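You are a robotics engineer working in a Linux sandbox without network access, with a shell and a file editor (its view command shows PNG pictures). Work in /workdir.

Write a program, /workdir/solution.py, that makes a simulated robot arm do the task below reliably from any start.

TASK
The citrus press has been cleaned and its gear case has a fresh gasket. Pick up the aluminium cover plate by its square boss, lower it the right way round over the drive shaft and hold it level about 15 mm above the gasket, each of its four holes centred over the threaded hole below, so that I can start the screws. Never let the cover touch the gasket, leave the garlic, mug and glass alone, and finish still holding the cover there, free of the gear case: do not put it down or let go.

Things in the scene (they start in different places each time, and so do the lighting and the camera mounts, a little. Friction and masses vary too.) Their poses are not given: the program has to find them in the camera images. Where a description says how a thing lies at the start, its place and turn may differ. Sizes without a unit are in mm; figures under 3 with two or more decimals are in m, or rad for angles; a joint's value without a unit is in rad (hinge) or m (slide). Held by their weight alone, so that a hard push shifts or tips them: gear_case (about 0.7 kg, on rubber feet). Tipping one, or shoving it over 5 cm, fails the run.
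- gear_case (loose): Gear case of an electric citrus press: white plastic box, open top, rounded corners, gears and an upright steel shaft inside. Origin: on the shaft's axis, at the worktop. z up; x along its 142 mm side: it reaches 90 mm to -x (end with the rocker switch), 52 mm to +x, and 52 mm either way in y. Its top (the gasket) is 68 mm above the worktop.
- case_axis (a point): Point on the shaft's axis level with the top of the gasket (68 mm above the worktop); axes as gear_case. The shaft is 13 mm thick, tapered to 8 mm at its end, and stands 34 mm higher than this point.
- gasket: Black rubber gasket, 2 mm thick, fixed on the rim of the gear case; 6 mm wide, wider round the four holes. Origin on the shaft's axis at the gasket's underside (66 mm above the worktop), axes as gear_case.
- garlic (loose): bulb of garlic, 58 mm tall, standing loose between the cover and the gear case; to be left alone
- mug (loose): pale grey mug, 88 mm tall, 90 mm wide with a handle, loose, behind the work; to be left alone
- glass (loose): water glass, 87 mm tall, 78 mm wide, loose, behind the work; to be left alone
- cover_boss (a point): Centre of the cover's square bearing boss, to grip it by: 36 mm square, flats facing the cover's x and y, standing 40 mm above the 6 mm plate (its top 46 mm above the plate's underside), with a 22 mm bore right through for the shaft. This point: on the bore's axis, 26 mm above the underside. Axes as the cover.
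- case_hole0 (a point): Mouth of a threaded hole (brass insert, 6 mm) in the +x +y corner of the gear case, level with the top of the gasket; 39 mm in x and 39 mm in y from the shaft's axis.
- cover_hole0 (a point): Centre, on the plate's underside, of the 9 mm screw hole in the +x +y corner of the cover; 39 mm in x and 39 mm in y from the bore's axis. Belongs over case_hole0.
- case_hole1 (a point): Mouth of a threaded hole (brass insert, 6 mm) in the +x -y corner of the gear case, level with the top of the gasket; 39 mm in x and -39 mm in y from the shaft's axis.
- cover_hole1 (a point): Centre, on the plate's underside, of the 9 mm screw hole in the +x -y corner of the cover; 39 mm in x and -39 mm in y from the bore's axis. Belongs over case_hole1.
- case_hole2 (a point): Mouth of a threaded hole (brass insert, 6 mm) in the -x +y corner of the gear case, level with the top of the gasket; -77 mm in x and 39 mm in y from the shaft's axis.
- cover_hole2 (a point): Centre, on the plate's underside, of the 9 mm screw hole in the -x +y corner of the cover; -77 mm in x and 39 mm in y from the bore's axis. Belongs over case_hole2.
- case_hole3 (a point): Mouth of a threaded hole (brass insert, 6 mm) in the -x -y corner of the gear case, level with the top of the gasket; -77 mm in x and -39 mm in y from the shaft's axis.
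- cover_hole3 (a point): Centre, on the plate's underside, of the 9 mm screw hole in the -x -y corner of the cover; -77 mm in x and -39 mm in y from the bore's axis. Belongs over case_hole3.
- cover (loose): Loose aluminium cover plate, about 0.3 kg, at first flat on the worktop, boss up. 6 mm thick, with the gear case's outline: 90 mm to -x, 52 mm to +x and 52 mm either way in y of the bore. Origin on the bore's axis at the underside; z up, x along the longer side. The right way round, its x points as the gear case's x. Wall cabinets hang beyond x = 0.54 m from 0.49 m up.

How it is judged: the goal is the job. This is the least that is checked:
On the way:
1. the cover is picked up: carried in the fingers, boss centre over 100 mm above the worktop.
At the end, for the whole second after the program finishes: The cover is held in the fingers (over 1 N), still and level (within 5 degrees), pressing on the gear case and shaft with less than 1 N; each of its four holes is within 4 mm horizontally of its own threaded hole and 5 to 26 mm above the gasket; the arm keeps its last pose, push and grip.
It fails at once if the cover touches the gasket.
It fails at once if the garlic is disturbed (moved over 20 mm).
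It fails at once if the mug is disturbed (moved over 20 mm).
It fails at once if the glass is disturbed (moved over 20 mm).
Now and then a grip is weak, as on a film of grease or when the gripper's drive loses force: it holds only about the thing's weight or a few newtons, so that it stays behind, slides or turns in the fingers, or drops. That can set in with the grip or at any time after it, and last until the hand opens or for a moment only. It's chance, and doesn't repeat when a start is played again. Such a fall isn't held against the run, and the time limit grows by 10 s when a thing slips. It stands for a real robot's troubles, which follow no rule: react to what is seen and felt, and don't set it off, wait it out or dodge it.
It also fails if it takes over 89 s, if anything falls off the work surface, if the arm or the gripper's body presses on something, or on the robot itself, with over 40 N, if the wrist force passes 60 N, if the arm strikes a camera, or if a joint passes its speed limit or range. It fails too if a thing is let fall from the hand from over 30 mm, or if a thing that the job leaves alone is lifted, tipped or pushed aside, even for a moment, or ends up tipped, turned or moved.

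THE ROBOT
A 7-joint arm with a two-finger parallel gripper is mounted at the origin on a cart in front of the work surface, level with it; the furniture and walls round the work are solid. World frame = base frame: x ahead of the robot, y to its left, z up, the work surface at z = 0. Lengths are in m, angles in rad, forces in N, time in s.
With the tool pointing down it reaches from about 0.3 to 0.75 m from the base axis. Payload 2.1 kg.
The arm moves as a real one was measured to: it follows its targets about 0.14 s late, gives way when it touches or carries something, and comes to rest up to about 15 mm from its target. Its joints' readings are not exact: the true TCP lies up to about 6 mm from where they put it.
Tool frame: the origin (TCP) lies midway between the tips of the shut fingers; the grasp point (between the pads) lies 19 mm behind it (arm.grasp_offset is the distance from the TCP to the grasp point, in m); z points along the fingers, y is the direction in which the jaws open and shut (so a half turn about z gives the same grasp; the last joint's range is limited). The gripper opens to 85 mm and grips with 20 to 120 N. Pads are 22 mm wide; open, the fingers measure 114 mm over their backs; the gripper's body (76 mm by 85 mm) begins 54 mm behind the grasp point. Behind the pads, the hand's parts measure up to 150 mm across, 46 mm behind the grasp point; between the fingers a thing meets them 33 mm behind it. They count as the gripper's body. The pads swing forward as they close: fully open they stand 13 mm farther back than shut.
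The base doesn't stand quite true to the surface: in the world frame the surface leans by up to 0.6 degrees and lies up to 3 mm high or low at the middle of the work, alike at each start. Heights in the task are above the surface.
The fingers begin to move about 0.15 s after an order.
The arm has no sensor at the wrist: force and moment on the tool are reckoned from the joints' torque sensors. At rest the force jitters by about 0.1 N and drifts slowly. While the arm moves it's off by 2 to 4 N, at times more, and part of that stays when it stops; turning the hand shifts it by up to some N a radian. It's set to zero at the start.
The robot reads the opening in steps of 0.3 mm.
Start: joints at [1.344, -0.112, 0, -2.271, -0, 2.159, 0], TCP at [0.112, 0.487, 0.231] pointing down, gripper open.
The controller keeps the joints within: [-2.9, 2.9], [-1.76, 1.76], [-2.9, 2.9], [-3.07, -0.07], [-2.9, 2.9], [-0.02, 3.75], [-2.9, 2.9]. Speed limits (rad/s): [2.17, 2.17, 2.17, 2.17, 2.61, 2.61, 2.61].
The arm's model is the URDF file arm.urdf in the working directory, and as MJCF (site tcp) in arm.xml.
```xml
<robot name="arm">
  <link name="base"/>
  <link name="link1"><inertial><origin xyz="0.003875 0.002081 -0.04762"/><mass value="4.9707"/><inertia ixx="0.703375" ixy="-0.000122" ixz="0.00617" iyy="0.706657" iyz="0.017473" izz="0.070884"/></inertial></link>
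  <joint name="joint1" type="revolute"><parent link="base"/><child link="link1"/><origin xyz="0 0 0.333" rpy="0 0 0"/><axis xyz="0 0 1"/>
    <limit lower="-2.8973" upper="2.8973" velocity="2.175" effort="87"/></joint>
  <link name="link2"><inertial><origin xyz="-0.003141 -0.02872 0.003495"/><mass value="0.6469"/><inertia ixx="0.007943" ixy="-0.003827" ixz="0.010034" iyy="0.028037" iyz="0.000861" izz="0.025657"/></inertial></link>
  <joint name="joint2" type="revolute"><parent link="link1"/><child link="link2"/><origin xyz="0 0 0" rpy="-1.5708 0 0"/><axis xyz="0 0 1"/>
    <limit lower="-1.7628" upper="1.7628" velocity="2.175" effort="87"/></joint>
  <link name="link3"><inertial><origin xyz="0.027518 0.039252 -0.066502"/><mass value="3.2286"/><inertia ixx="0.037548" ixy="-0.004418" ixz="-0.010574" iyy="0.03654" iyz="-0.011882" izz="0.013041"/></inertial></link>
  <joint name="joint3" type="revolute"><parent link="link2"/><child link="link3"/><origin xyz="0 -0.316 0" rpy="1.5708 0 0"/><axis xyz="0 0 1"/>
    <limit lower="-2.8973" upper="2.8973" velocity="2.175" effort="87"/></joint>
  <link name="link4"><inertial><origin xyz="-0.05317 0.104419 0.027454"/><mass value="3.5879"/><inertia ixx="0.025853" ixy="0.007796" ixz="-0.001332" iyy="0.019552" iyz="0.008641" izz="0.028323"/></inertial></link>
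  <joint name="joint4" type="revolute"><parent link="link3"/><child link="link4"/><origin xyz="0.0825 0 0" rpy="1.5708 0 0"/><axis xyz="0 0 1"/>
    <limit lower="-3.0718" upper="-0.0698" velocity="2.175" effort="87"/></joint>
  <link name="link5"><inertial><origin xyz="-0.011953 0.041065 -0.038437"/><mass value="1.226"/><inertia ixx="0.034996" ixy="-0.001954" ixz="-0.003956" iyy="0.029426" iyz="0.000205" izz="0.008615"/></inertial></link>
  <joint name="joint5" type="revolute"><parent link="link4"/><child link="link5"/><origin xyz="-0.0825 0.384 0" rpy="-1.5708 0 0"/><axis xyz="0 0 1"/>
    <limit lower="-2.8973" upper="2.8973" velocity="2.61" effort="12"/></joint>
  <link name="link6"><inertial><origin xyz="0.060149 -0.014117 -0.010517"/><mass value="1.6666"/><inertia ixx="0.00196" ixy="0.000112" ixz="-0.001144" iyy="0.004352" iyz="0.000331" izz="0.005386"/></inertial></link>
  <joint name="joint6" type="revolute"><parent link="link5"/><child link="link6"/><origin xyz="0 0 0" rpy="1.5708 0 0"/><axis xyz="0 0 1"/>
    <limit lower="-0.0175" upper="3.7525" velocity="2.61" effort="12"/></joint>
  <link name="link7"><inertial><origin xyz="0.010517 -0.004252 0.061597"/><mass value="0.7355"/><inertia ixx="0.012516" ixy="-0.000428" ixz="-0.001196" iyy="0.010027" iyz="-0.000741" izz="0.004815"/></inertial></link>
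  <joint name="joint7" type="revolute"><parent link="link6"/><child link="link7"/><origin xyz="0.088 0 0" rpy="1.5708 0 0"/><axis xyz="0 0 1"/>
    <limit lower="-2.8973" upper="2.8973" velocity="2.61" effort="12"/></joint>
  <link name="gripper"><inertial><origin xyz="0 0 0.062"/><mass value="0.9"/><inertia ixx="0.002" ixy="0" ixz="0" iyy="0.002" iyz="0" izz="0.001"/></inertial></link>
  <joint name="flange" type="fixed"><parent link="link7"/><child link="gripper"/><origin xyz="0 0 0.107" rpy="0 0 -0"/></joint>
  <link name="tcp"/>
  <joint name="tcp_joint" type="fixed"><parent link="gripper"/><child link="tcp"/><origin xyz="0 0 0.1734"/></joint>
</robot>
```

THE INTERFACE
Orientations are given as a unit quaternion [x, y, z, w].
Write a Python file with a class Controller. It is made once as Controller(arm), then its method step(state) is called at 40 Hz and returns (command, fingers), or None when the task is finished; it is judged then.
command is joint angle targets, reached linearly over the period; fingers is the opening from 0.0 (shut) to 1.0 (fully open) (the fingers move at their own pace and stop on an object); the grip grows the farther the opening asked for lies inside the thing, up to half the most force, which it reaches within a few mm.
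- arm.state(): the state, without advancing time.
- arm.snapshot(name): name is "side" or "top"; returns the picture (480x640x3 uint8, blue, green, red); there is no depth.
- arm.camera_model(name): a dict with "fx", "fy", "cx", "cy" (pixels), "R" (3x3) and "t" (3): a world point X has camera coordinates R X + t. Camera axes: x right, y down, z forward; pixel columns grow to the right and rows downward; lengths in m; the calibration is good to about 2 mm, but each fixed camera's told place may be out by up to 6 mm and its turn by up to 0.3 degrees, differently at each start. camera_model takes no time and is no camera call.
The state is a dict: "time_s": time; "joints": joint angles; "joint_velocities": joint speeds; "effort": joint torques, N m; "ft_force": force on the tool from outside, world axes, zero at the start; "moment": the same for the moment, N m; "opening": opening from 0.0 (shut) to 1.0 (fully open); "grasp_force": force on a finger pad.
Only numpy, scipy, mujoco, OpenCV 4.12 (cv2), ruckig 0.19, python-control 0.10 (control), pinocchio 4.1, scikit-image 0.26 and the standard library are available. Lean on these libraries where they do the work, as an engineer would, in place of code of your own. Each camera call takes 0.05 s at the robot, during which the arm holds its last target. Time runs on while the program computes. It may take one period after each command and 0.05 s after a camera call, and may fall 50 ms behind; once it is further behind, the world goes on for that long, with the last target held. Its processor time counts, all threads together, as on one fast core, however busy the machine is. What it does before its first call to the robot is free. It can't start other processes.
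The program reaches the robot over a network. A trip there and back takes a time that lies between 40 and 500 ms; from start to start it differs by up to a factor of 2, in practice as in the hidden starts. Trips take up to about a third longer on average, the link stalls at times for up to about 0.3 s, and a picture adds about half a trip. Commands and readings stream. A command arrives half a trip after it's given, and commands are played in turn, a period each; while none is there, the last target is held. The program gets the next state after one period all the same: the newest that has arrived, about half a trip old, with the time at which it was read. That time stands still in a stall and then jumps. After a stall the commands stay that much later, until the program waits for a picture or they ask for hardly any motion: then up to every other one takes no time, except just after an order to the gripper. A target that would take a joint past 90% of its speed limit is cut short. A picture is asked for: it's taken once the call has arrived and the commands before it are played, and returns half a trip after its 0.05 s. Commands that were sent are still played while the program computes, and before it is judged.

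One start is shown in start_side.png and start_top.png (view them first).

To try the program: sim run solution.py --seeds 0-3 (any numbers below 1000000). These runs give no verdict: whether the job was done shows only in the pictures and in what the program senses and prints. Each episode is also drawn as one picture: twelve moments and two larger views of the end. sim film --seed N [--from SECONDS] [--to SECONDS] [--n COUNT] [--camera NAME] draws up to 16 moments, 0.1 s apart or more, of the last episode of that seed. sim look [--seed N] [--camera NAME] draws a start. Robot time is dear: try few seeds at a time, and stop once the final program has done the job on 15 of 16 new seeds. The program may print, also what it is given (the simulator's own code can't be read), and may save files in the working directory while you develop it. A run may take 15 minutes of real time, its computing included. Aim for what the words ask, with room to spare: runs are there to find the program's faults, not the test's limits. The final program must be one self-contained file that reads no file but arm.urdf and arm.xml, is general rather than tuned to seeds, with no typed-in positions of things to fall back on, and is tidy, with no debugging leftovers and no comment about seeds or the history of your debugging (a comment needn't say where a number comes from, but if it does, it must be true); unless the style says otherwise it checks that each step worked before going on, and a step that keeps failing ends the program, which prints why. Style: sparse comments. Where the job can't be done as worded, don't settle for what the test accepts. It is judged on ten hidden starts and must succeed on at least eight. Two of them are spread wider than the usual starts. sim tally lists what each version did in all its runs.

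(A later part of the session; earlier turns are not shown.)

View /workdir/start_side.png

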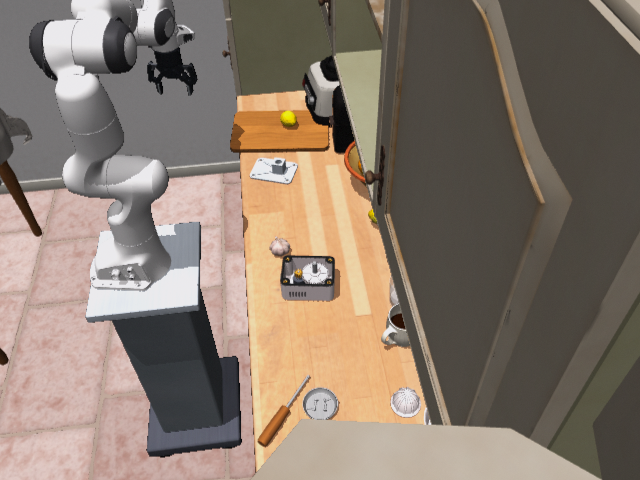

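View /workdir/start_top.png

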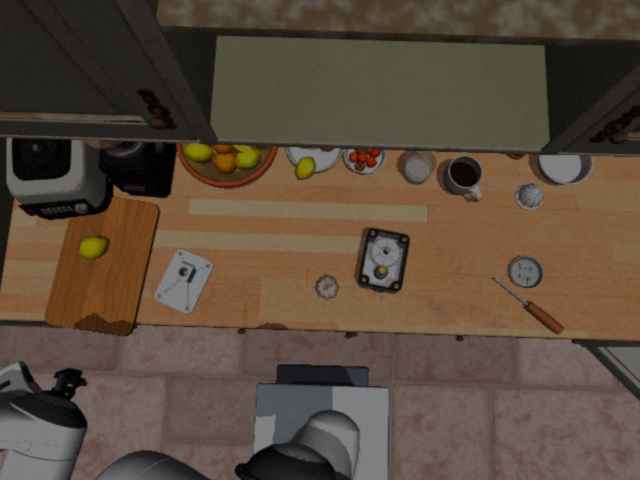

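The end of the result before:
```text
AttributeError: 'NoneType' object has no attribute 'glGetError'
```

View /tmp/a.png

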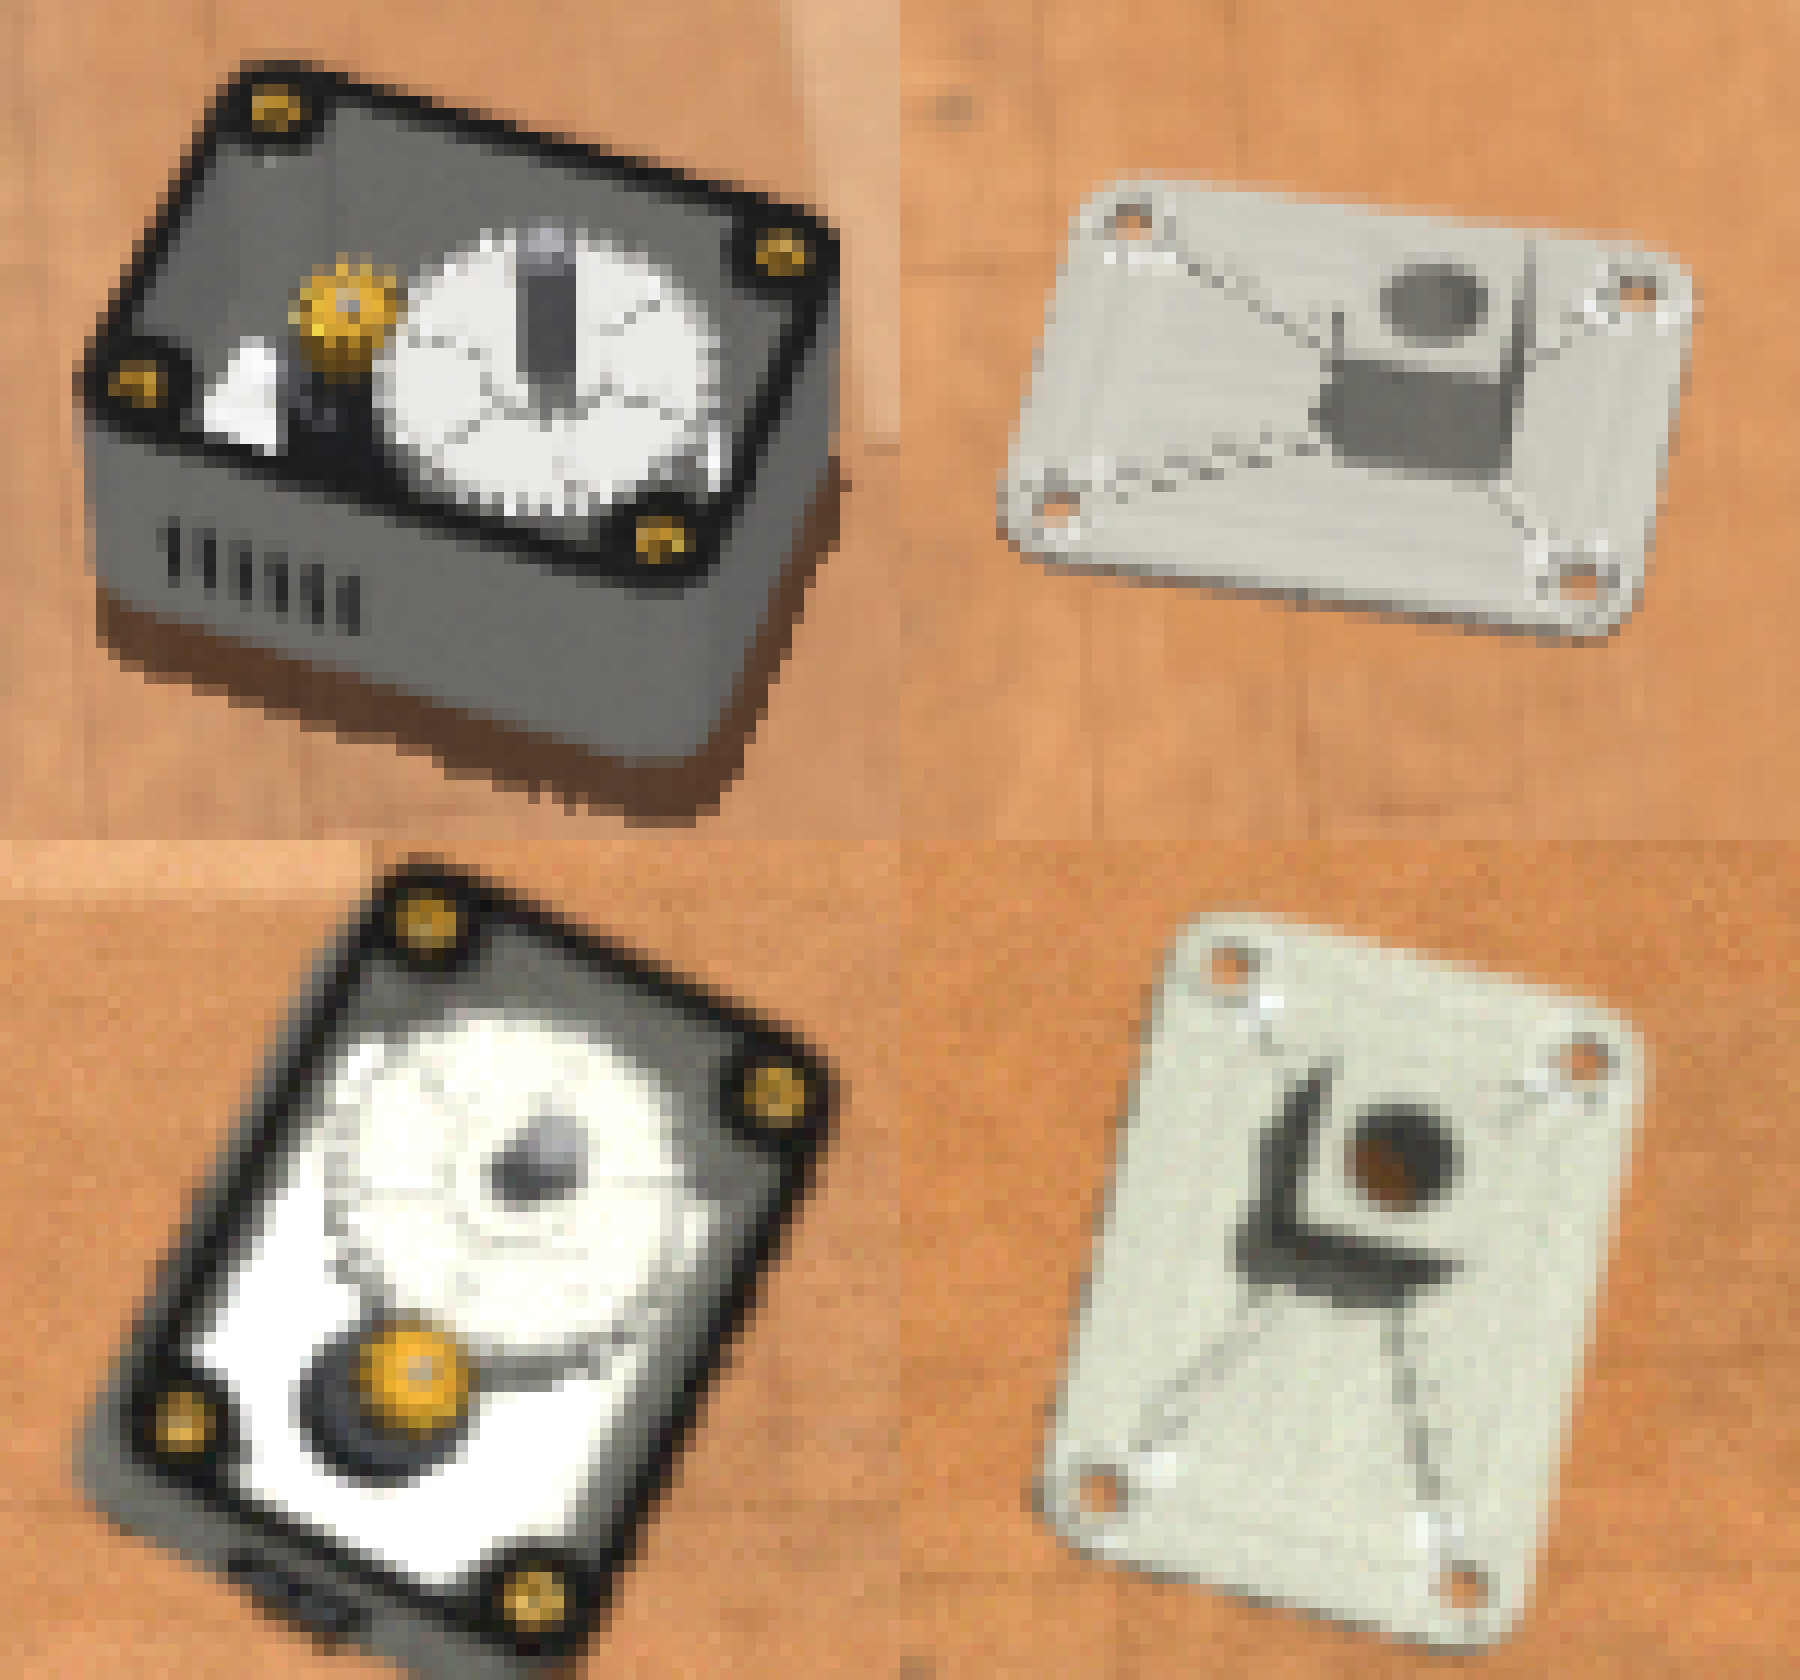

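```bash
cd /workdir; cat > vis.py <<'E'
import cv2
import numpy as np
from scipy.ndimage import map_coordinates
from scipy.optimize import least_squares
from scipy.spatial.transform import Rotation

cv2.setNumThreads(1)

X_MIN, X_MAX, HALF_Y, CORNER = -0.090, 0.052, 0.052, 0.012
MID_X = (X_MIN + X_MAX) / 2
HOLES = np.array([[0.039, 0.039], [0.039, -0.039], [-0.077, 0.039], [-0.077, -0.039]])
PLATE, BOSS_TOP, BOSS_WIDTH, BORE = 0.006, 0.046, 0.036, 0.011
GASKET_TOP, SHAFT_TOP = 0.068, 0.102


def pose(position, yaw=0.0):
    T = np.eye(4)
    T[:3, :3] = Rotation.from_euler("z", yaw).as_matrix()
    T[:3, 3] = position
    return T


def yaw_of(T):
    return np.arctan2(T[1, 0], T[0, 0])


def apply(T, points):
    return points @ T[:3, :3].T + T[:3, 3]


def nudge(T, delta):
    """T shifted by delta[:3] and turned about its own origin by delta[3:], in world axes."""
    out = T.copy()
    out[:3, :3] = cv2.Rodrigues(np.asarray(delta[3:], float))[0] @ T[:3, :3]
    out[:3, 3] += delta[:3]
    return out


def at_height(xy, z):
    return np.column_stack([xy, np.full(len(xy), z)])


def circle(radius, n):
    a = np.arange(n) * 2 * np.pi / n
    return radius * np.column_stack([np.cos(a), np.sin(a)])


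def outline_distance(x, y):
    """Signed distance from the outline shared by cover and case, negative inside."""
    dx = np.abs(x - MID_X) - (X_MAX - MID_X - CORNER)
    dy = np.abs(y) - (HALF_Y - CORNER)
    return np.hypot(np.maximum(dx, 0), np.maximum(dy, 0)) + np.minimum(np.maximum(dx, dy), 0) - CORNER


class Camera:
    def __init__(self, model):
        self.K = np.array([[model["fx"], 0, model["cx"]], [0, model["fy"], model["cy"]], [0, 0, 1]])
        self.R = np.array(model["R"], float)
        self.centre = -self.R.T @ np.array(model["t"], float)

    def project(self, points):
        p = (points - self.centre) @ (self.K @ self.R).T
        return p[..., :2] / p[..., 2:]

    def plan_view(self, image, corner, z, cell, size):
        """The plane at height z: columns along x, rows along y, starting at corner."""
        plane = np.column_stack([[cell, 0, 0], [0, cell, 0], np.append(corner, z) - self.centre])
        return cv2.warpPerspective(image, self.K @ self.R @ plane, size,
                                   flags=cv2.INTER_LINEAR | cv2.WARP_INVERSE_MAP)


def sample(channel, pixels):
    return map_coordinates(channel, [pixels[..., 1], pixels[..., 0]], order=1, mode="nearest")


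def warmth(image):
    """Near 0 for grey things, about 0.3 and more for wood and brass, in light and in shade."""
    return (image[..., 2] - image[..., 0]) / (image[..., 2] + image[..., 0] + 10)


def brass(image):
    return np.maximum((image[..., 2] + image[..., 1]) / 2 - image[..., 0], 0)


def cover_pattern(x, y):
    d = outline_distance(x, y)
    return -1.0 * (d < 0), d < 0.014


def case_pattern(x, y):
    d = outline_distance(x, y)
    hole = np.min([np.hypot(x - hx, y - hy) for hx, hy in HOLES], axis=0)
    black = (d < 0) & ((d > -0.006) | (hole < 0.013)) & (hole > 0.005)
    return -1.0 * black, (d < 0.008) & ((d > -0.014) | (hole < 0.018))


def search(camera, feature, pattern, z):
    """Best match of a flat pattern at height z anywhere within reach: (score, pose), up to a half turn."""
    cell, half, corner = 0.003, 35, np.array([0.12, -0.66])
    plan = camera.plan_view(feature, corner, z, cell, (215, 440))
    u, v = np.meshgrid(*[np.arange(-half, half + 1) * cell] * 2)
    best = (-1.0, None)
    for yaw in np.radians(np.arange(-90, 90, 4)):
        c, s = np.cos(yaw), np.sin(yaw)
        value, mask = pattern(c * u + s * v + MID_X, c * v - s * u)
        template = np.float32((value - value[mask].mean()) * mask)
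        mask = np.float32(mask)
        total = cv2.matchTemplate(plan, mask, cv2.TM_CCORR)
        spread = cv2.matchTemplate(plan ** 2, mask, cv2.TM_CCORR) - total ** 2 / mask.sum()
        score = cv2.matchTemplate(plan, template, cv2.TM_CCORR) / (
            np.linalg.norm(template) * np.sqrt(np.maximum(spread, 0) + 1e-3 * mask.sum()))
        _, peak, _, where = cv2.minMaxLoc(score)
        if peak > best[0]:
            xy = corner + (np.array(where) + half) * cell - MID_X * np.array([c, s])
            best = (peak, pose([*xy, z], yaw))
    return best


def half_turn(T):
    return T @ pose([2 * MID_X, 0, 0], np.pi)
E
cat > t1.py <<'E'
from vis import *
import pickle,glob,time
D=[pickle.load(open(f,'rb')) for f in sorted(glob.glob('data/p_*'))]
for d in D:
    o=[]
    for n in ('top','side'):
        c=Camera(d[n+'_m']); im=np.float32(d[n][0]); t=time.time()
        for f,p,z in ((np.clip(warmth(im),0.05,0.3),cover_pattern,.006),(np.log(im.max(2)+10),case_pattern,.068)):
            s,T=search(c,f,p,z); o.append('%s %.2f %4.0f %4.0f %4.0f |'%(n,s,T[0,3]*1e3,T[1,3]*1e3,np.degrees(yaw_of(T))))
    print(o[0],o[2],o[1],o[3],'%.2f'%(time.time()-t))
E
python t1.py
```

```text
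top 0.91  498  202   22 | side 0.84  489  205   22 | top 0.70  493 -270  -30 | side 0.70  488 -269  -26 | 0.55
top 0.90  465 -231  -18 | side 0.91  471 -246  -18 | top 0.70  449  200   26 | side 0.71  455  188   26 | 0.42
top 0.89  437  332  -42 | side 0.79  435  342  -38 | top 0.67  498 -316  -22 | side 0.69  501 -310  -22 | 0.53
top 0.90  504 -351  -38 | side 0.92  504 -351  -38 | top 0.66  478  263    6 | side 0.65  484  260    6 | 0.45
top 0.91  479 -228  -74 | side 0.90  479 -228  -74 | top 0.65  399  292  -14 | side 0.65  400  300  -10 | 0.53
top 0.90  481  229   -6 | side 0.82  487  235   -6 | top 0.66  499 -182   -6 | side 0.71  505 -176   -6 | 0.49
top 0.91  490 -306   10 | side 0.91  493 -312   10 | top 0.60  499  257   -2 | side 0.60  499  257   -2 | 0.52
top 0.89  481 -156   30 | side 0.86  475 -153   30 | top 0.62  483  304  -14 | side 0.53  480  307  -14 | 0.48
top 0.89  466  216  -10 | side 0.83  466  207  -10 | top 0.62  474 -210   18 | side 0.61  477 -219   18 | 0.46
top 0.90  500  243   54 | side 0.85  493  253   58 | top 0.67  456 -316  -22 | side 0.69  456 -310  -22 | 0.40
top 0.90  456  186  -38 | side 0.85  462  192  -38 | top 0.73  413 -284  -26 | side 0.73  422 -281  -26 | 0.52
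top 0.90  465 -198   50 | side 0.88  453 -195   50 | top 0.62  510  273   18 | side 0.55  495  282   18 | 0.56
```

```bash
cd /workdir; cat >> vis.py <<'E'


def outline(spacing=0.004):
    """Points along the outline, with their outward normals."""
    hx, hy = X_MAX - MID_X - CORNER, HALF_Y - CORNER
    corners = np.array([[hx, hy], [-hx, hy], [-hx, -hy], [hx, -hy]]) + [MID_X, 0]
    points, angles = [], []
    for k in range(4):
        a, b = corners[k], corners[(k + 1) % 4]
        n = round(np.linalg.norm(b - a) / spacing)
        points += [a] * 3 + list(np.linspace(a, b, n + 1))
        angles += list((k + np.array([0.25, 0.5, 0.75] + [1] * (n + 1))) * np.pi / 2)
    normals = np.column_stack([np.cos(angles), np.sin(angles)])
    return np.array(points) + CORNER * normals, normals


def find_inserts(camera, image, T):
    """Pixel centres of the four brass inserts, and the contrast of each."""
    yellow = brass(image)
    grid = np.stack(np.meshgrid(*[np.arange(-10, 10.1, 0.5) * 1e-3] * 2), -1).reshape(-1, 2)
    window = np.clip((0.009 - np.linalg.norm(grid, axis=1)) / 0.002, 0, 1)
    centres, contrasts = [], []
    for centre in HOLES:
        for _ in range(6):
            value = sample(yellow, camera.project(apply(T, at_height(centre + grid, 0))))
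            floor, peak = np.percentile(value[window > 0], [20, 90])
            weight = window * np.clip(value - floor - 0.15 * (peak - floor), 0, 0.5 * (peak - floor)) + 1e-9
            centre = centre + weight @ grid / weight.sum()
        centres.append(camera.project(apply(T, np.append(centre, 0))))
        contrasts.append(peak - floor)
    return np.array(centres), np.array(contrasts)


def find_edges(camera, image, T, reach):
    """Edge of the plate's bright top face near where pose T puts it: model points, pixel normals, offsets."""
    xy, out = outline()
    points = at_height(xy, PLATE)
    pixels = camera.project(apply(T, points))
    along = camera.project(apply(T, points + 0.001 * at_height(out[:, ::-1] * [-1, 1], 0))) - pixels
    along /= np.linalg.norm(along, axis=1, keepdims=True)
    normals = along[:, ::-1] * [-1, 1]
    s = np.arange(-reach - 1.5, reach + 1.51, 0.25)
    rays = pixels[:, None] + s[:, None] * normals[:, None]
    profile = np.mean([sample(image[..., 0], rays + k * along[:, None]) for k in (-0.7, 0, 0.7)], axis=0)
    drop = profile[:, :-4] - profile[:, 4:]
    s = s[2:-2]
    i = np.argmax(drop[:, 4:-4], axis=1) + 4
    rows = np.arange(len(i))
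    around = i[:, None] + np.arange(-4, 5)
    weight = np.maximum(drop[rows[:, None], around] - 0.5 * drop[rows, i, None], 0) + 1e-9
    found = pixels + normals * ((weight * s[around]).sum(1) / weight.sum(1))[:, None]
    inside = sample(warmth(image), found - 1.5 * normals)
    good = (drop[rows, i] > 0.12 * profile[rows, i]) & (drop[rows, i] > 6) & (np.abs(inside) < 0.1) & (i > 4) & (i < len(s) - 5)
    return points[good], normals[good], found[good]
E
cat > t2.py <<'E'
from vis import *
import pickle,glob,time
np.set_printoptions(precision=2,suppress=True,linewidth=170)
D=[pickle.load(open(f,'rb')) for f in sorted(glob.glob('data/p_*'))]
acc={}
for d in D:
  for n in ('top','side'):
    c=Camera(d[n+'_m']); im=np.float32(d[n][0])
    s,T=search(c,np.log(im.max(2)+10),case_pattern,.068)
    if T[0,0]<0: T=half_turn(T)
    for it in range(2):
        px,con=find_inserts(c,im,T)
        r=least_squares(lambda p:(c.project(apply(nudge(T,[p[0],p[1],0,0,0,p[2]]),at_height(HOLES,0)))-px).ravel(),np.zeros(3)); p=r.x; T=nudge(T,[p[0],p[1],0,0,0,p[2]])
    s,C=search(c,np.clip(warmth(im),0.05,0.3),cover_pattern,.006); C[2,3]=0
    for reach in (3,1.5,1.5):
        P,N,F=find_edges(c,im,C,reach)
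        q=least_squares(lambda p:((F-c.project(apply(nudge(C,[p[0],p[1],0,0,0,p[2]]),P)))*N).sum(1),np.zeros(3),loss='cauchy',f_scale=.3,x_scale=[.001,.001,.01]); p=q.x; C=nudge(C,[p[0],p[1],0,0,0,p[2]])
    sides=np.array([np.mean(q.fun[m]) for m in (P[:,0]>.0519,P[:,0]<-.0899,P[:,1]>.0519,P[:,1]<-.0519,(np.abs(P[:,1])<.0519)&(np.abs(P[:,0]-MID_X)<.0709))])
    print('%4s'%n,T[:2,3]*1e3,'%.2f rms %.2f'%(np.degrees(yaw_of(T)),r.fun.std()),con.round(),'|',C[:2,3]*1e3,'%.2f n %d rms %.2f'%(np.degrees(yaw_of(C)),len(P),q.fun.std()),sides)
    g=np.stack(np.meshgrid(np.arange(-105,70,.25),np.arange(70,-70,-.25)),-1)*1e-3
    for k,(X,z) in enumerate(((T,0),(C,.006))):
        uv=np.float32(c.project(apply(X,at_height(g.reshape(-1,2),z)))).reshape(g.shape)
        acc.setdefault((n,k),[]).append(cv2.remap(im,uv,None,cv2.INTER_CUBIC))
cv2.imwrite('/tmp/a.png',np.vstack([np.hstack([np.mean(acc[n,k],0)*(1.5 if n=='top' else 1) for k in (0,1)]) for n in ('top','side')]))
E
python t2.py
```

View /tmp/a.png

```text
 top [ 493.85 -270.98] -27.84 rms 0.12 [49. 47. 45. 49.] | [498.82 202.93] 20.78 n 114 rms 0.18 [ 0.19  0.18  0.13  0.13 -0.31]
side [ 486.98 -268.66] -27.57 rms 0.10 [72. 83. 78. 73.] | [489.38 207.  ] 21.02 n 104 rms 0.17 [ 0.14  0.11  0.25  0.11 -0.08]
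 top [449.67 200.13] 25.83 rms 0.10 [41. 36. 40. 40.] | [ 465.12 -232.4 ] -16.02 n 114 rms 0.18 [-0.1  -0.06 -0.06 -0.07 -0.52]
side [456.77 188.36] 25.76 rms 0.06 [65. 57. 65. 60.] | [ 471.21 -244.8 ] -15.89 n 114 rms 0.21 [-0.12 -0.15  0.08  0.07 -0.37]
 top [ 498.83 -317.85] -23.28 rms 0.09 [48. 48. 60. 49.] | [436.74 334.94] -40.09 n 114 rms 0.19 [ 0.15  0.13  0.24  0.2  -0.34]
side [ 499.07 -311.6 ] -23.08 rms 0.11 [ 89. 100.  84. 118.] | [433.48 344.12] -39.43 n 104 rms 0.31 [ 0.21  0.24  0.77  0.09 -0.02]
 top [480.25 264.06] 4.76 rms 0.07 [38. 40. 36. 33.] | [ 502.64 -350.14] -38.62 n 114 rms 0.20 [ 0.13  0.12  0.06  0.06 -0.46]
side [484.46 259.3 ] 4.81 rms 0.12 [41. 42. 47. 39.] | [ 504.87 -349.2 ] -38.48 n 114 rms 0.19 [-0.2  -0.25 -0.02 -0.   -0.49]
 top [401.63 293.  ] -12.47 rms 0.10 [37. 42. 44. 43.] | [ 479.06 -229.7 ] -75.65 n 114 rms 0.16 [-0.07 -0.06 -0.03 -0.02 -0.44]
side [397.87 301.11] -12.19 rms 0.20 [63. 70. 56. 49.] | [ 478.63 -226.36] -75.38 n 114 rms 0.20 [ 0.16  0.4   0.16  0.12 -0.13]
 top [ 500.04 -184.06] -7.13 rms 0.10 [28. 28. 27. 23.] | [481.58 229.74] -4.58 n 114 rms 0.16 [ 0.07  0.09  0.07  0.06 -0.25]
side [ 505.35 -176.8 ] -7.00 rms 0.12 [62. 74. 63. 70.] | [488.68 238.  ] -4.67 n 105 rms 0.17 [ 0.    0.02  0.23  0.12 -0.07]
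 top [500.56 258.72] -0.17 rms 0.14 [46. 40. 54. 41.] | [ 489.08 -305.61] 8.97 n 114 rms 0.17 [-0.11 -0.09 -0.07 -0.08 -0.54]
side [500.39 260.31] 0.24 rms 0.18 [46. 39. 48. 52.] | [ 492.74 -309.66] 9.59 n 114 rms 0.18 [-0.03 -0.02  0.14  0.1  -0.3 ]
 top [485.21 303.81] -15.39 rms 0.08 [42. 37. 38. 30.] | [ 481.64 -155.25] 28.17 n 114 rms 0.18 [ 0.04  0.06  0.04  0.03 -0.38]
side [479.03 307.02] -15.12 rms 0.08 [46. 38. 61. 45.] | [ 474.75 -152.68] 28.48 n 114 rms 0.20 [ 0.29  0.13  0.22  0.15 -0.23]
 top [ 477.08 -210.31] 16.50 rms 0.11 [41. 45. 37. 46.] | [465.71 214.1 ] -12.18 n 114 rms 0.17 [ 0.15  0.12  0.14  0.16 -0.27]
side [ 478.55 -217.75] 16.58 rms 0.11 [71. 57. 59. 53.] | [466.18 205.84] -12.24 n 105 rms 0.21 [-0.01 -0.02  0.31  0.17 -0.19]
 top [ 457.04 -316.24] -20.26 rms 0.11 [49. 46. 44. 43.] | [498.61 243.5 ] 55.68 n 114 rms 0.19 [ 0.23  0.21  0.09  0.08 -0.32]
side [ 455.06 -310.15] -19.91 rms 0.10 [53. 58. 41. 51.] | [493.35 255.09] 56.19 n 104 rms 0.22 [ 0.66  0.09  0.09  0.08 -0.04]
 top [ 413.65 -285.21] -27.20 rms 0.06 [42. 41. 40. 42.] | [455.13 187.53] -39.65 n 114 rms 0.19 [ 0.03  0.04  0.12  0.1  -0.39]
side [ 422.66 -282.43] -26.40 rms 0.09 [64. 67. 52. 54.] | [461.78 194.94] -39.58 n 113 rms 0.41 [ 0.03  0.1   0.55  0.4  -0.12]
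 top [510.63 274.54] 15.94 rms 0.10 [46. 41. 39. 42.] | [ 466.58 -198.04] 47.99 n 114 rms 0.15 [ 0.08  0.08  0.05  0.04 -0.33]
side [493.59 281.63] 16.33 rms 0.11 [39. 54. 53. 37.] | [ 452.57 -194.61] 48.69 n 114 rms 0.17 [ 0.34  0.16  0.09  0.08 -0.2 ]
[ WARN:0@20.296] global loadsave.cpp:1063 imwrite_ Unsupported depth image for selected encoder is fallbacked to CV_8U.
```

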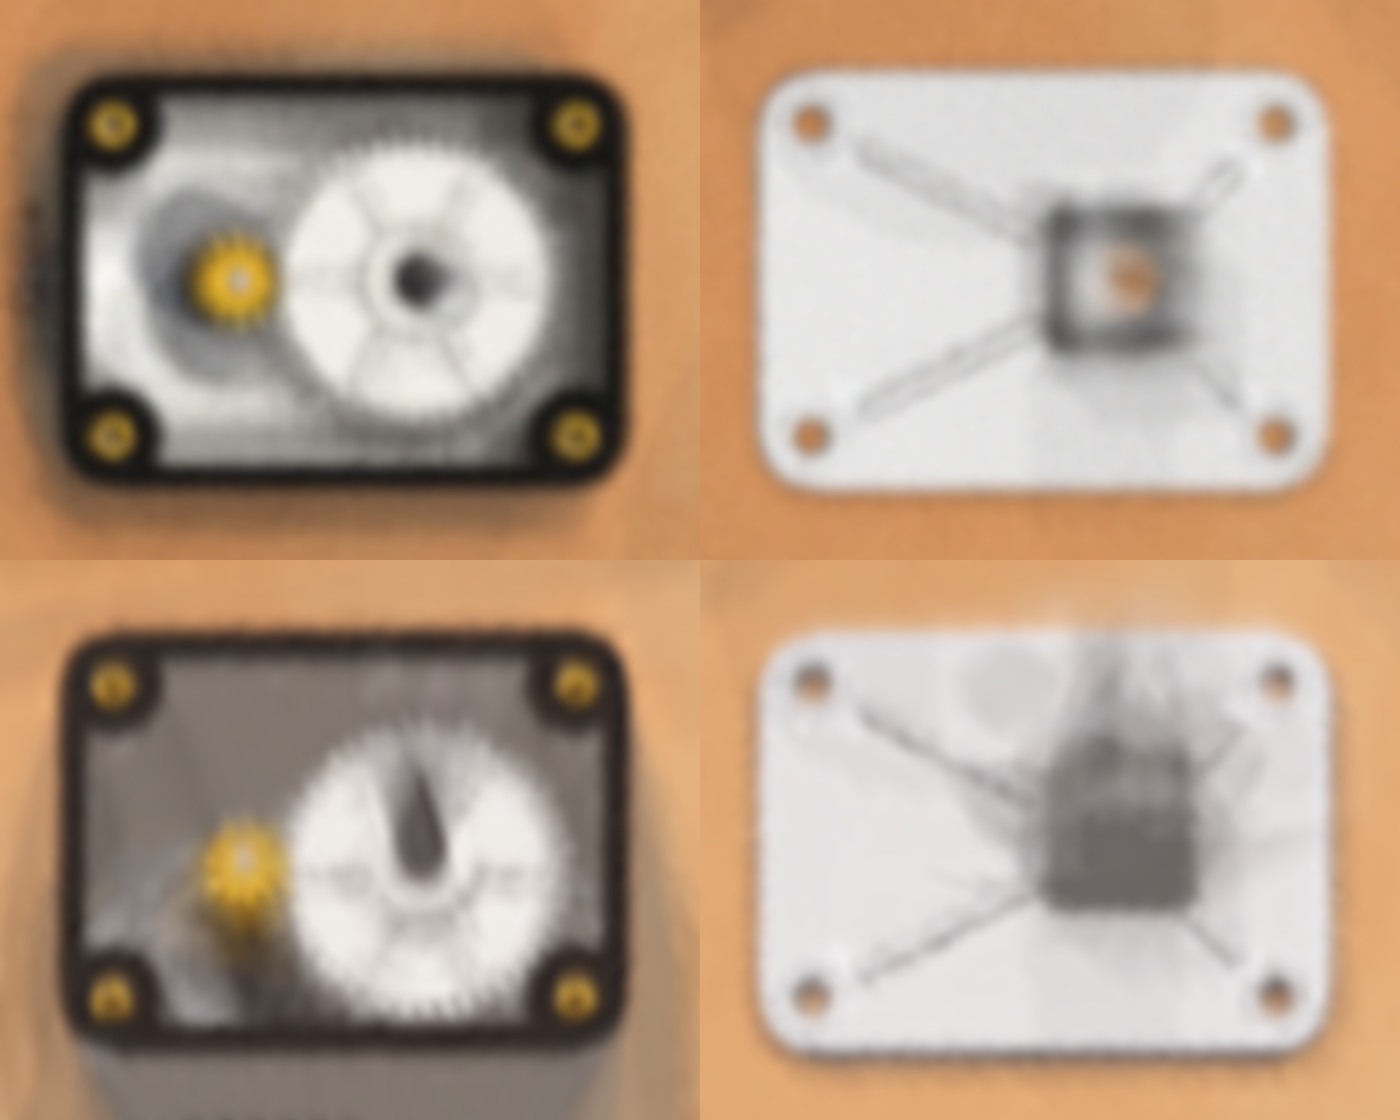

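```bash
cd /workdir; sed -i 's/0.052, 0.052, 0.012/0.052, 0.052, 0.014/' vis.py; cat > exp_tail.py <<'E'

import mujoco, pickle, time
DT=0.025
class Kin:
    def __init__(s):
        s.m=mujoco.MjModel.from_xml_path('arm.xml'); s.d=mujoco.MjData(s.m); s.J=np.zeros((6,7))
    def fk(s,q):
        s.d.qpos[:]=q; mujoco.mj_kinematics(s.m,s.d)
        T=np.eye(4); T[:3,:3]=s.d.site_xmat[0].reshape(3,3); T[:3,3]=s.d.site_xpos[0]; return T
    def ik(s,T,q,swing,n=8):
        q=q.copy()
        for _ in range(n):
            C=s.fk(q); mujoco.mj_comPos(s.m,s.d); mujoco.mj_jacSite(s.m,s.d,s.J[:3],s.J[3:],0)
            e=np.r_[T[:3,3]-C[:3,3],cv2.Rodrigues(T[:3,:3]@C[:3,:3].T)[0].ravel()]
            Ji=s.J.T@np.linalg.inv(s.J@s.J.T+1e-6*np.eye(6)); dq=Ji@e
            z=np.zeros(7); z[2]=swing-q[2]
            q+=dq+(np.eye(7)-Ji@s.J)@z
        return q
def tool(p,yaw):
    T=pose(p,yaw); T[:3,:3]=T[:3,:3]@np.diag([1,-1,-1.]); return T
class Controller:
    def __init__(s,arm):
        s.arm=arm; s.k=Kin(); s.log=[]; s.pics=[]; s.cams={n:Camera(arm.camera_model(n)) for n in ('top','side')}
        s.st=arm.state(); s.q=s.st['joints'].copy(); s.bias=np.zeros(7); s.f=0.85; s.g=s.run(); s.sw=0; s.tag=''
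    def step(s,st):
        s.st=st
        try: next(s.g)
        except StopIteration:
            pickle.dump(dict(log=s.log,pics=s.pics,cams={n:s.arm.camera_model(n) for n in s.cams}),open('data/e_%d.pkl'%time.time_ns(),'wb')); return None
        s.log.append((dict(st),s.q.copy(),s.bias.copy(),s.tag)); return s.q+s.bias,s.f
    def hold(s,t):
        for _ in range(int(t/DT)): yield
    def move(s,p,yaw,t,sw=None):
        T=s.k.fk(s.q); p0=T[:3,3]; y0=yaw_of(T); n=int(t/DT); sw=s.sw if sw is None else sw
        for i in range(1,n+1):
            u=i/n; u=u**3*(10-15*u+6*u*u)
            s.q=s.k.ik(tool(p0+u*(np.array(p)-p0),y0+u*(yaw-y0)),s.q,s.sw+u*(sw-s.sw),4); yield
        s.sw=sw
    def snap(s,tag):
        s.pics.append((tag,{n:s.arm.snapshot(n) for n in s.cams},dict(s.st)))
    def settle(s,tag,n=2):
        for i in range(n):
            yield from s.hold(1.0)
            e=s.q-s.st['joints']; print(tag,np.round((s.k.fk(s.st['joints'])-s.k.fk(s.q))[:3,3]*1e3,2),np.round(e*1e3,1),np.round(s.st['ft_force'],1))
            if i<n-1:
                for j in range(8): s.bias+=e/8; yield
    def run(s):
        s.snap('start'); Ts=[];Cs=[]
        for n,c in s.cams.items():
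            im=np.float32(s.pics[0][1][n])
            _,T=search(c,np.log(im.max(2)+10),case_pattern,.068)
            for it in range(2):
                px,con=find_inserts(c,im,T)
                p=least_squares(lambda p:(c.project(apply(nudge(T,[p[0],p[1],0,0,0,p[2]]),at_height(HOLES,0)))-px).ravel(),np.zeros(3)).x; T=nudge(T,[p[0],p[1],0,0,0,p[2]])
            _,C=search(c,np.clip(warmth(im),0.05,0.3),cover_pattern,.006); C[2,3]=0
            for reach in (3,1.5):
                P,N,F=find_edges(c,im,C,reach)
                p=least_squares(lambda p:((F-c.project(apply(nudge(C,[p[0],p[1],0,0,0,p[2]]),P)))*N).sum(1),np.zeros(3),loss='cauchy',f_scale=.3,x_scale=[.001,.001,.01]).x; C=nudge(C,[p[0],p[1],0,0,0,p[2]])
            Ts.append(np.r_[T[:2,3],yaw_of(T)]); Cs.append(np.r_[C[:2,3],yaw_of(C)])
        T=np.mean(Ts,0); C=np.mean(Cs,0); print(T,C)
        off=np.pi/2 if np.arctan2(C[1],C[0])-C[2]>0 else -np.pi/2
        yield from s.move([.43,C[1],.16],C[2]+off,3.5)
        yield from s.move([*C[:2],.07],C[2]+off,1.2)
        yield from s.settle('pre')
        yield from s.move([*C[:2],.019],C[2]+off,1.0)
        yield from s.settle('grasp',2)
        s.f=0; s.tag='close'; yield from s.hold(1.5); print(s.st['opening']*85,s.st['grasp_force'],s.st['ft_force'])
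        s.tag='lift'
        yield from s.move([*C[:2],.06],C[2]+off,1.0)
        yield from s.settle('lift',1); s.snap('lift')
        yield from s.move([.45,C[1],.15],C[2]+off,1.2)
        yield from s.move([.45,T[1],.15],T[2]+off,2.5)
        x=min(T[0],.475)
        yield from s.move([x,T[1],.142],T[2]+off,1)
        yield from s.settle('hover',3); s.snap('sw0')
        for sw in (-.5,-1.0):
            yield from s.move([x,T[1],.142],T[2]+off,1.5,sw*np.sign(T[1]))
            yield from s.settle('sw',2); s.snap('sw%.1f'%sw); print(s.q)
        s.tag='steps'
        for dx,dy in ((-1,0),(-2,0),(-4,0),(-4,1),(-4,2),(-4,4),(-2,2),(0,0)):
            yield from s.move([x+dx*1e-3,T[1]+dy*1e-3,.142],T[2]+off,.3)
            yield from s.settle('step%d,%d'%(dx,dy),1)
E
cat vis.py exp_tail.py > exp.py; time sim run exp.py --seeds 1-2; ls pics data
```

```text
seed 1: ran (47.27 s, 0.62 s of it while the program computed)
  peaks (forces smoothed over 0.04 s; joint_speed as a share of its limit): {'wrist_N': 5.82, 'joint_speed': 0.65}
  printed:
    [0.45316057 0.19421048 0.44992404] [ 0.46817049 -0.2385713  -0.27847706]
    pre [-5.64  0.08 -1.  ] [ 4.   7.2  0.7 13.  -0.  -0.9 19.5] [-1.   5.9  0.3]
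    pre [-0.58  0.41  1.93] [-0.3  7.2  0.1  5.1 -0.  -0.9 -0.1] [-1.9  5.3  1.7]
    grasp [-0.23  0.23  0.9 ] [-0.3  2.6  0.1  0.7 -0.   2.5 -0.1] [-1.6  4.9 -0. ]
    grasp [-0.23  0.23  0.91] [-0.3  2.6  0.1  0.7 -0.   2.5 -0.2] [-1.2  4.7 -0.3]
    35.03811475409836 62.35840916633606 [-4.39962856  7.36781427  3.10513015]
    lift [  6.04  -2.91 -10.58] [ -0.3 -37.3   0.1 -20.   -0.  -20.9  -0.4] [-2.4  6.8 -2.6]
    hover [-2.34 -0.2  -3.71] [ 7.9 -4.2 -9.4  4.9 -0.  -3.7 -7. ] [-3.5  4.6 -1.4]
    hover [ 1.31  0.1  -0.92] [ 5.2 -4.2 -4.4 -2.  -0.  -3.7 -7. ] [-2.9  5.8 -1. ]
    hover [ 0.99  0.84 -0.93] [-0.5 -4.2 -0.2 -2.  -0.  -3.7 -7. ] [-3.8  5.1 -2.5]
    sw [ 1.48  0.24 -0.39] [-0.6 -3.5 -0.3 -2.   3.7 -3.7 -9.7] [-3.3  4.2 -3.7]
    sw [ 1.47  0.24 -0.39] [-0.6 -3.5 -0.3 -2.   3.7 -3.7 -9.7] [-3.3  4.3 -4. ]
    [ 0.90490755  0.00523226 -0.49999788 -2.39161782  0.0036845   2.39621223
      1.52308739]
    sw [ 2.2  -0.04  1.07] [ -0.4  -0.3  -0.5  -2.   10.5  -3.7 -14.7] [-5.9  3.9 -2. ]
    sw [ 1.6  -0.51  0.84] [-0.4 -0.3  0.4 -2.   8.3 -1.1 -4. ] [-4.4  4.1 -3. ]
    [ 1.40495309  0.00850843 -0.99999787 -2.39160374  0.01054367  2.39617597
      1.51809742]
    step-1,0 [ 2.38 -0.31  0.8 ] [-0.2 -4.8  0.4 -5.1  2.6  0.   0.9] [-5.5  4.1 -2.4]
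    step-2,0 [ 3.12 -0.04  0.76] [-0.1 -9.3  0.4 -8.2 -3.   1.1  5.9] [-4.5  4.2 -3. ]
    step-4,0 [4.58 0.52 0.67] [ -0.1 -18.4   0.4 -14.3 -14.3   3.3  15.7] [-3.4  5.2 -2.1]
    step-4,1 [4.24 0.3  0.67] [  0.1 -16.5   0.4 -13.  -11.8   3.1  15.8] [-4.1  4.5 -2.1]
    step-4,2 [3.91 0.07 0.67] [  0.3 -14.5   0.4 -11.6  -9.4   2.8  15.9] [-4.3  4.7 -1.1]
    step-4,4 [ 3.26 -0.42  0.67] [  0.5 -10.5   0.7  -8.9  -4.4   2.3  16. ] [-5.4  4.7 -3.5]
    step-2,2 [1.94 0.01 0.68] [-4.8 -5.4  4.2 -5.5  1.9  1.6  6. ] [-3.   3.  -2.6]
    step0,0 [0.53 0.66 0.7 ] [-10.1  -0.3   7.3  -2.    7.7   0.8  -3.9] [-3.8  2.9 -2.7]
seed 2: ran (48.41 s, 0.66 s of it while the program computed)
  peaks (forces smoothed over 0.04 s; joint_speed as a share of its limit): {'wrist_N': 6.94, 'joint_speed': 0.53}
  printed:
    [ 0.49893856 -0.31471088 -0.40483898] [ 0.43520663  0.33950805 -0.69391318]
    pre [-1.69  0.31 -2.04] [-18.2  -5.7  14.5  -4.5  -0.    7.5 -17.2] [-1.2 -0.6  1. ]
    pre [ 1.64 -0.4  -1.37] [-4.9 -5.7  6.6 -4.5 -0.  -0.3  1.1] [-0.4 -2.  -1.3]
    grasp [ 0.11 -1.53  1.38] [-4.9  5.2  6.3  4.2 -0.   0.3  1.1] [ 0.5 -2.1 -1.8]
    grasp [-0.66 -0.54  1.37] [-0.6  5.2  0.6  4.2 -0.   0.3  1.1] [-0.3 -2.7  0.1]
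    35.03811475409836 62.93245553970337 [-2.14332999 -2.58129205  3.12649732]
    lift [  3.17   2.2  -10.73] [  0.9 -29.1  -0.4  -7.9   0.  -27.    1.4] [-1.7 -0.6 -3.6]
    hover [-4.16  0.18 -5.92] [ 23.4   5.  -18.7  27.3   0.  -31.3  24.2] [ 0.9 -2.2 -3.1]
    hover [0.23 1.55 0.47] [ 13.    2.3 -14.8   1.8   0.    0.8   8.6] [-1.2 -1.3 -1.7]
    hover [-0.09  0.02  0.03] [ 0.8 -0.  -0.7 -0.3  0.   0.8  0.6] [ 0.4 -2.2 -2.1]
    sw [1.08 2.79 0.36] [-39.4   6.4  38.    1.6 -24.1  -0.6   7.2] [ 2.2 -2.2 -2.5]
    sw [-0.16 -0.35  0.28] [ 0.4  0.7  0.2  0.1 -0.   0.  -0.3] [-1.3 -2.4 -2.6]
    [-1.07197897  0.23474449  0.49999693 -2.11680368 -0.15258566  2.31785594
     -1.64543889]
    sw [-1.31 -5.76  4.95] [ 0.7 15.8  5.3 -1.4 -3.1 -0.7 -0.2] [-0.6 -1.9 -2.5]
    sw [-0.2  -0.41  0.32] [ 0.7 -0.4 -0.5 -1.4  0.4  2.2 -0.3] [-1.1 -2.7 -3.2]
    [-1.54357742  0.37235597  0.99998424 -2.10353222 -0.4109457   2.26844876
     -1.46933464]
    step-1,0 [ 0.72 -0.53  0.32] [-0.9 -4.  -0.5 -4.7  3.7  4.1 -3.3] [-0.4 -1.8 -3. ]
    step-2,0 [ 1.34 -1.09  0.32] [-1.6 -7.7 -0.5 -8.1  7.1  6.  -6.3] [-0.2 -0.7 -2.5]
    step-4,0 [ 2.67 -2.12  0.34] [ -3.  -15.   -0.6 -14.8  14.    9.8 -12.5] [-0.8 -1.  -3.8]
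    step-4,1 [ 3.05 -2.65  0.51] [ -2.2 -17.5  -1.7 -17.1  16.3  11.  -12.4] [-0.  -1.7 -3.9]
    step-4,2 [ 3.39 -3.23  0.68] [ -1.2 -19.9  -2.6 -19.3  18.6  12.3 -12.4] [ 0.8 -1.8 -1.9]
    step-4,4 [ 4.13 -4.34  1.03] [  0.6 -24.8  -4.6 -23.7  23.3  14.8 -12.3] [ 1.  -1.2 -1.5]
    step-2,2 [ 2.13 -2.33  1.02] [  2.5 -12.6  -4.7 -12.6  11.7   8.5  -6.2] [ 0.6 -1.  -1.5]
    step0,0 [ 0.13 -0.34  1.02] [ 4.5 -0.4 -4.7 -1.4  0.4  2.2 -0.3] [ 0.9 -1.1 -1.7]
seed 1 drawn, picture: /workdir/pics/film_14_1.png
seed 2 drawn, picture: /workdir/pics/film_14_2.png
2 run
data:
e_1799219719135113260.pkl
e_1799219721751070513.pkl
p_1799219288537889581.pkl
p_1799219288892760710.pkl
p_1799219289517594538.pkl
p_1799219289625583550.pkl
p_1799219311375537436.pkl
p_1799219313476960080.pkl
p_1799219314532358921.pkl
p_1799219315740545001.pkl
p_1799219334280286662.pkl
p_1799219334821906420.pkl
p_1799219336352221933.pkl
p_1799219337682626069.pkl

pics:
film_14_1.png
film_14_2.png

real	2m7.089s
user	0m0.076s
sys	0m0.013s
```

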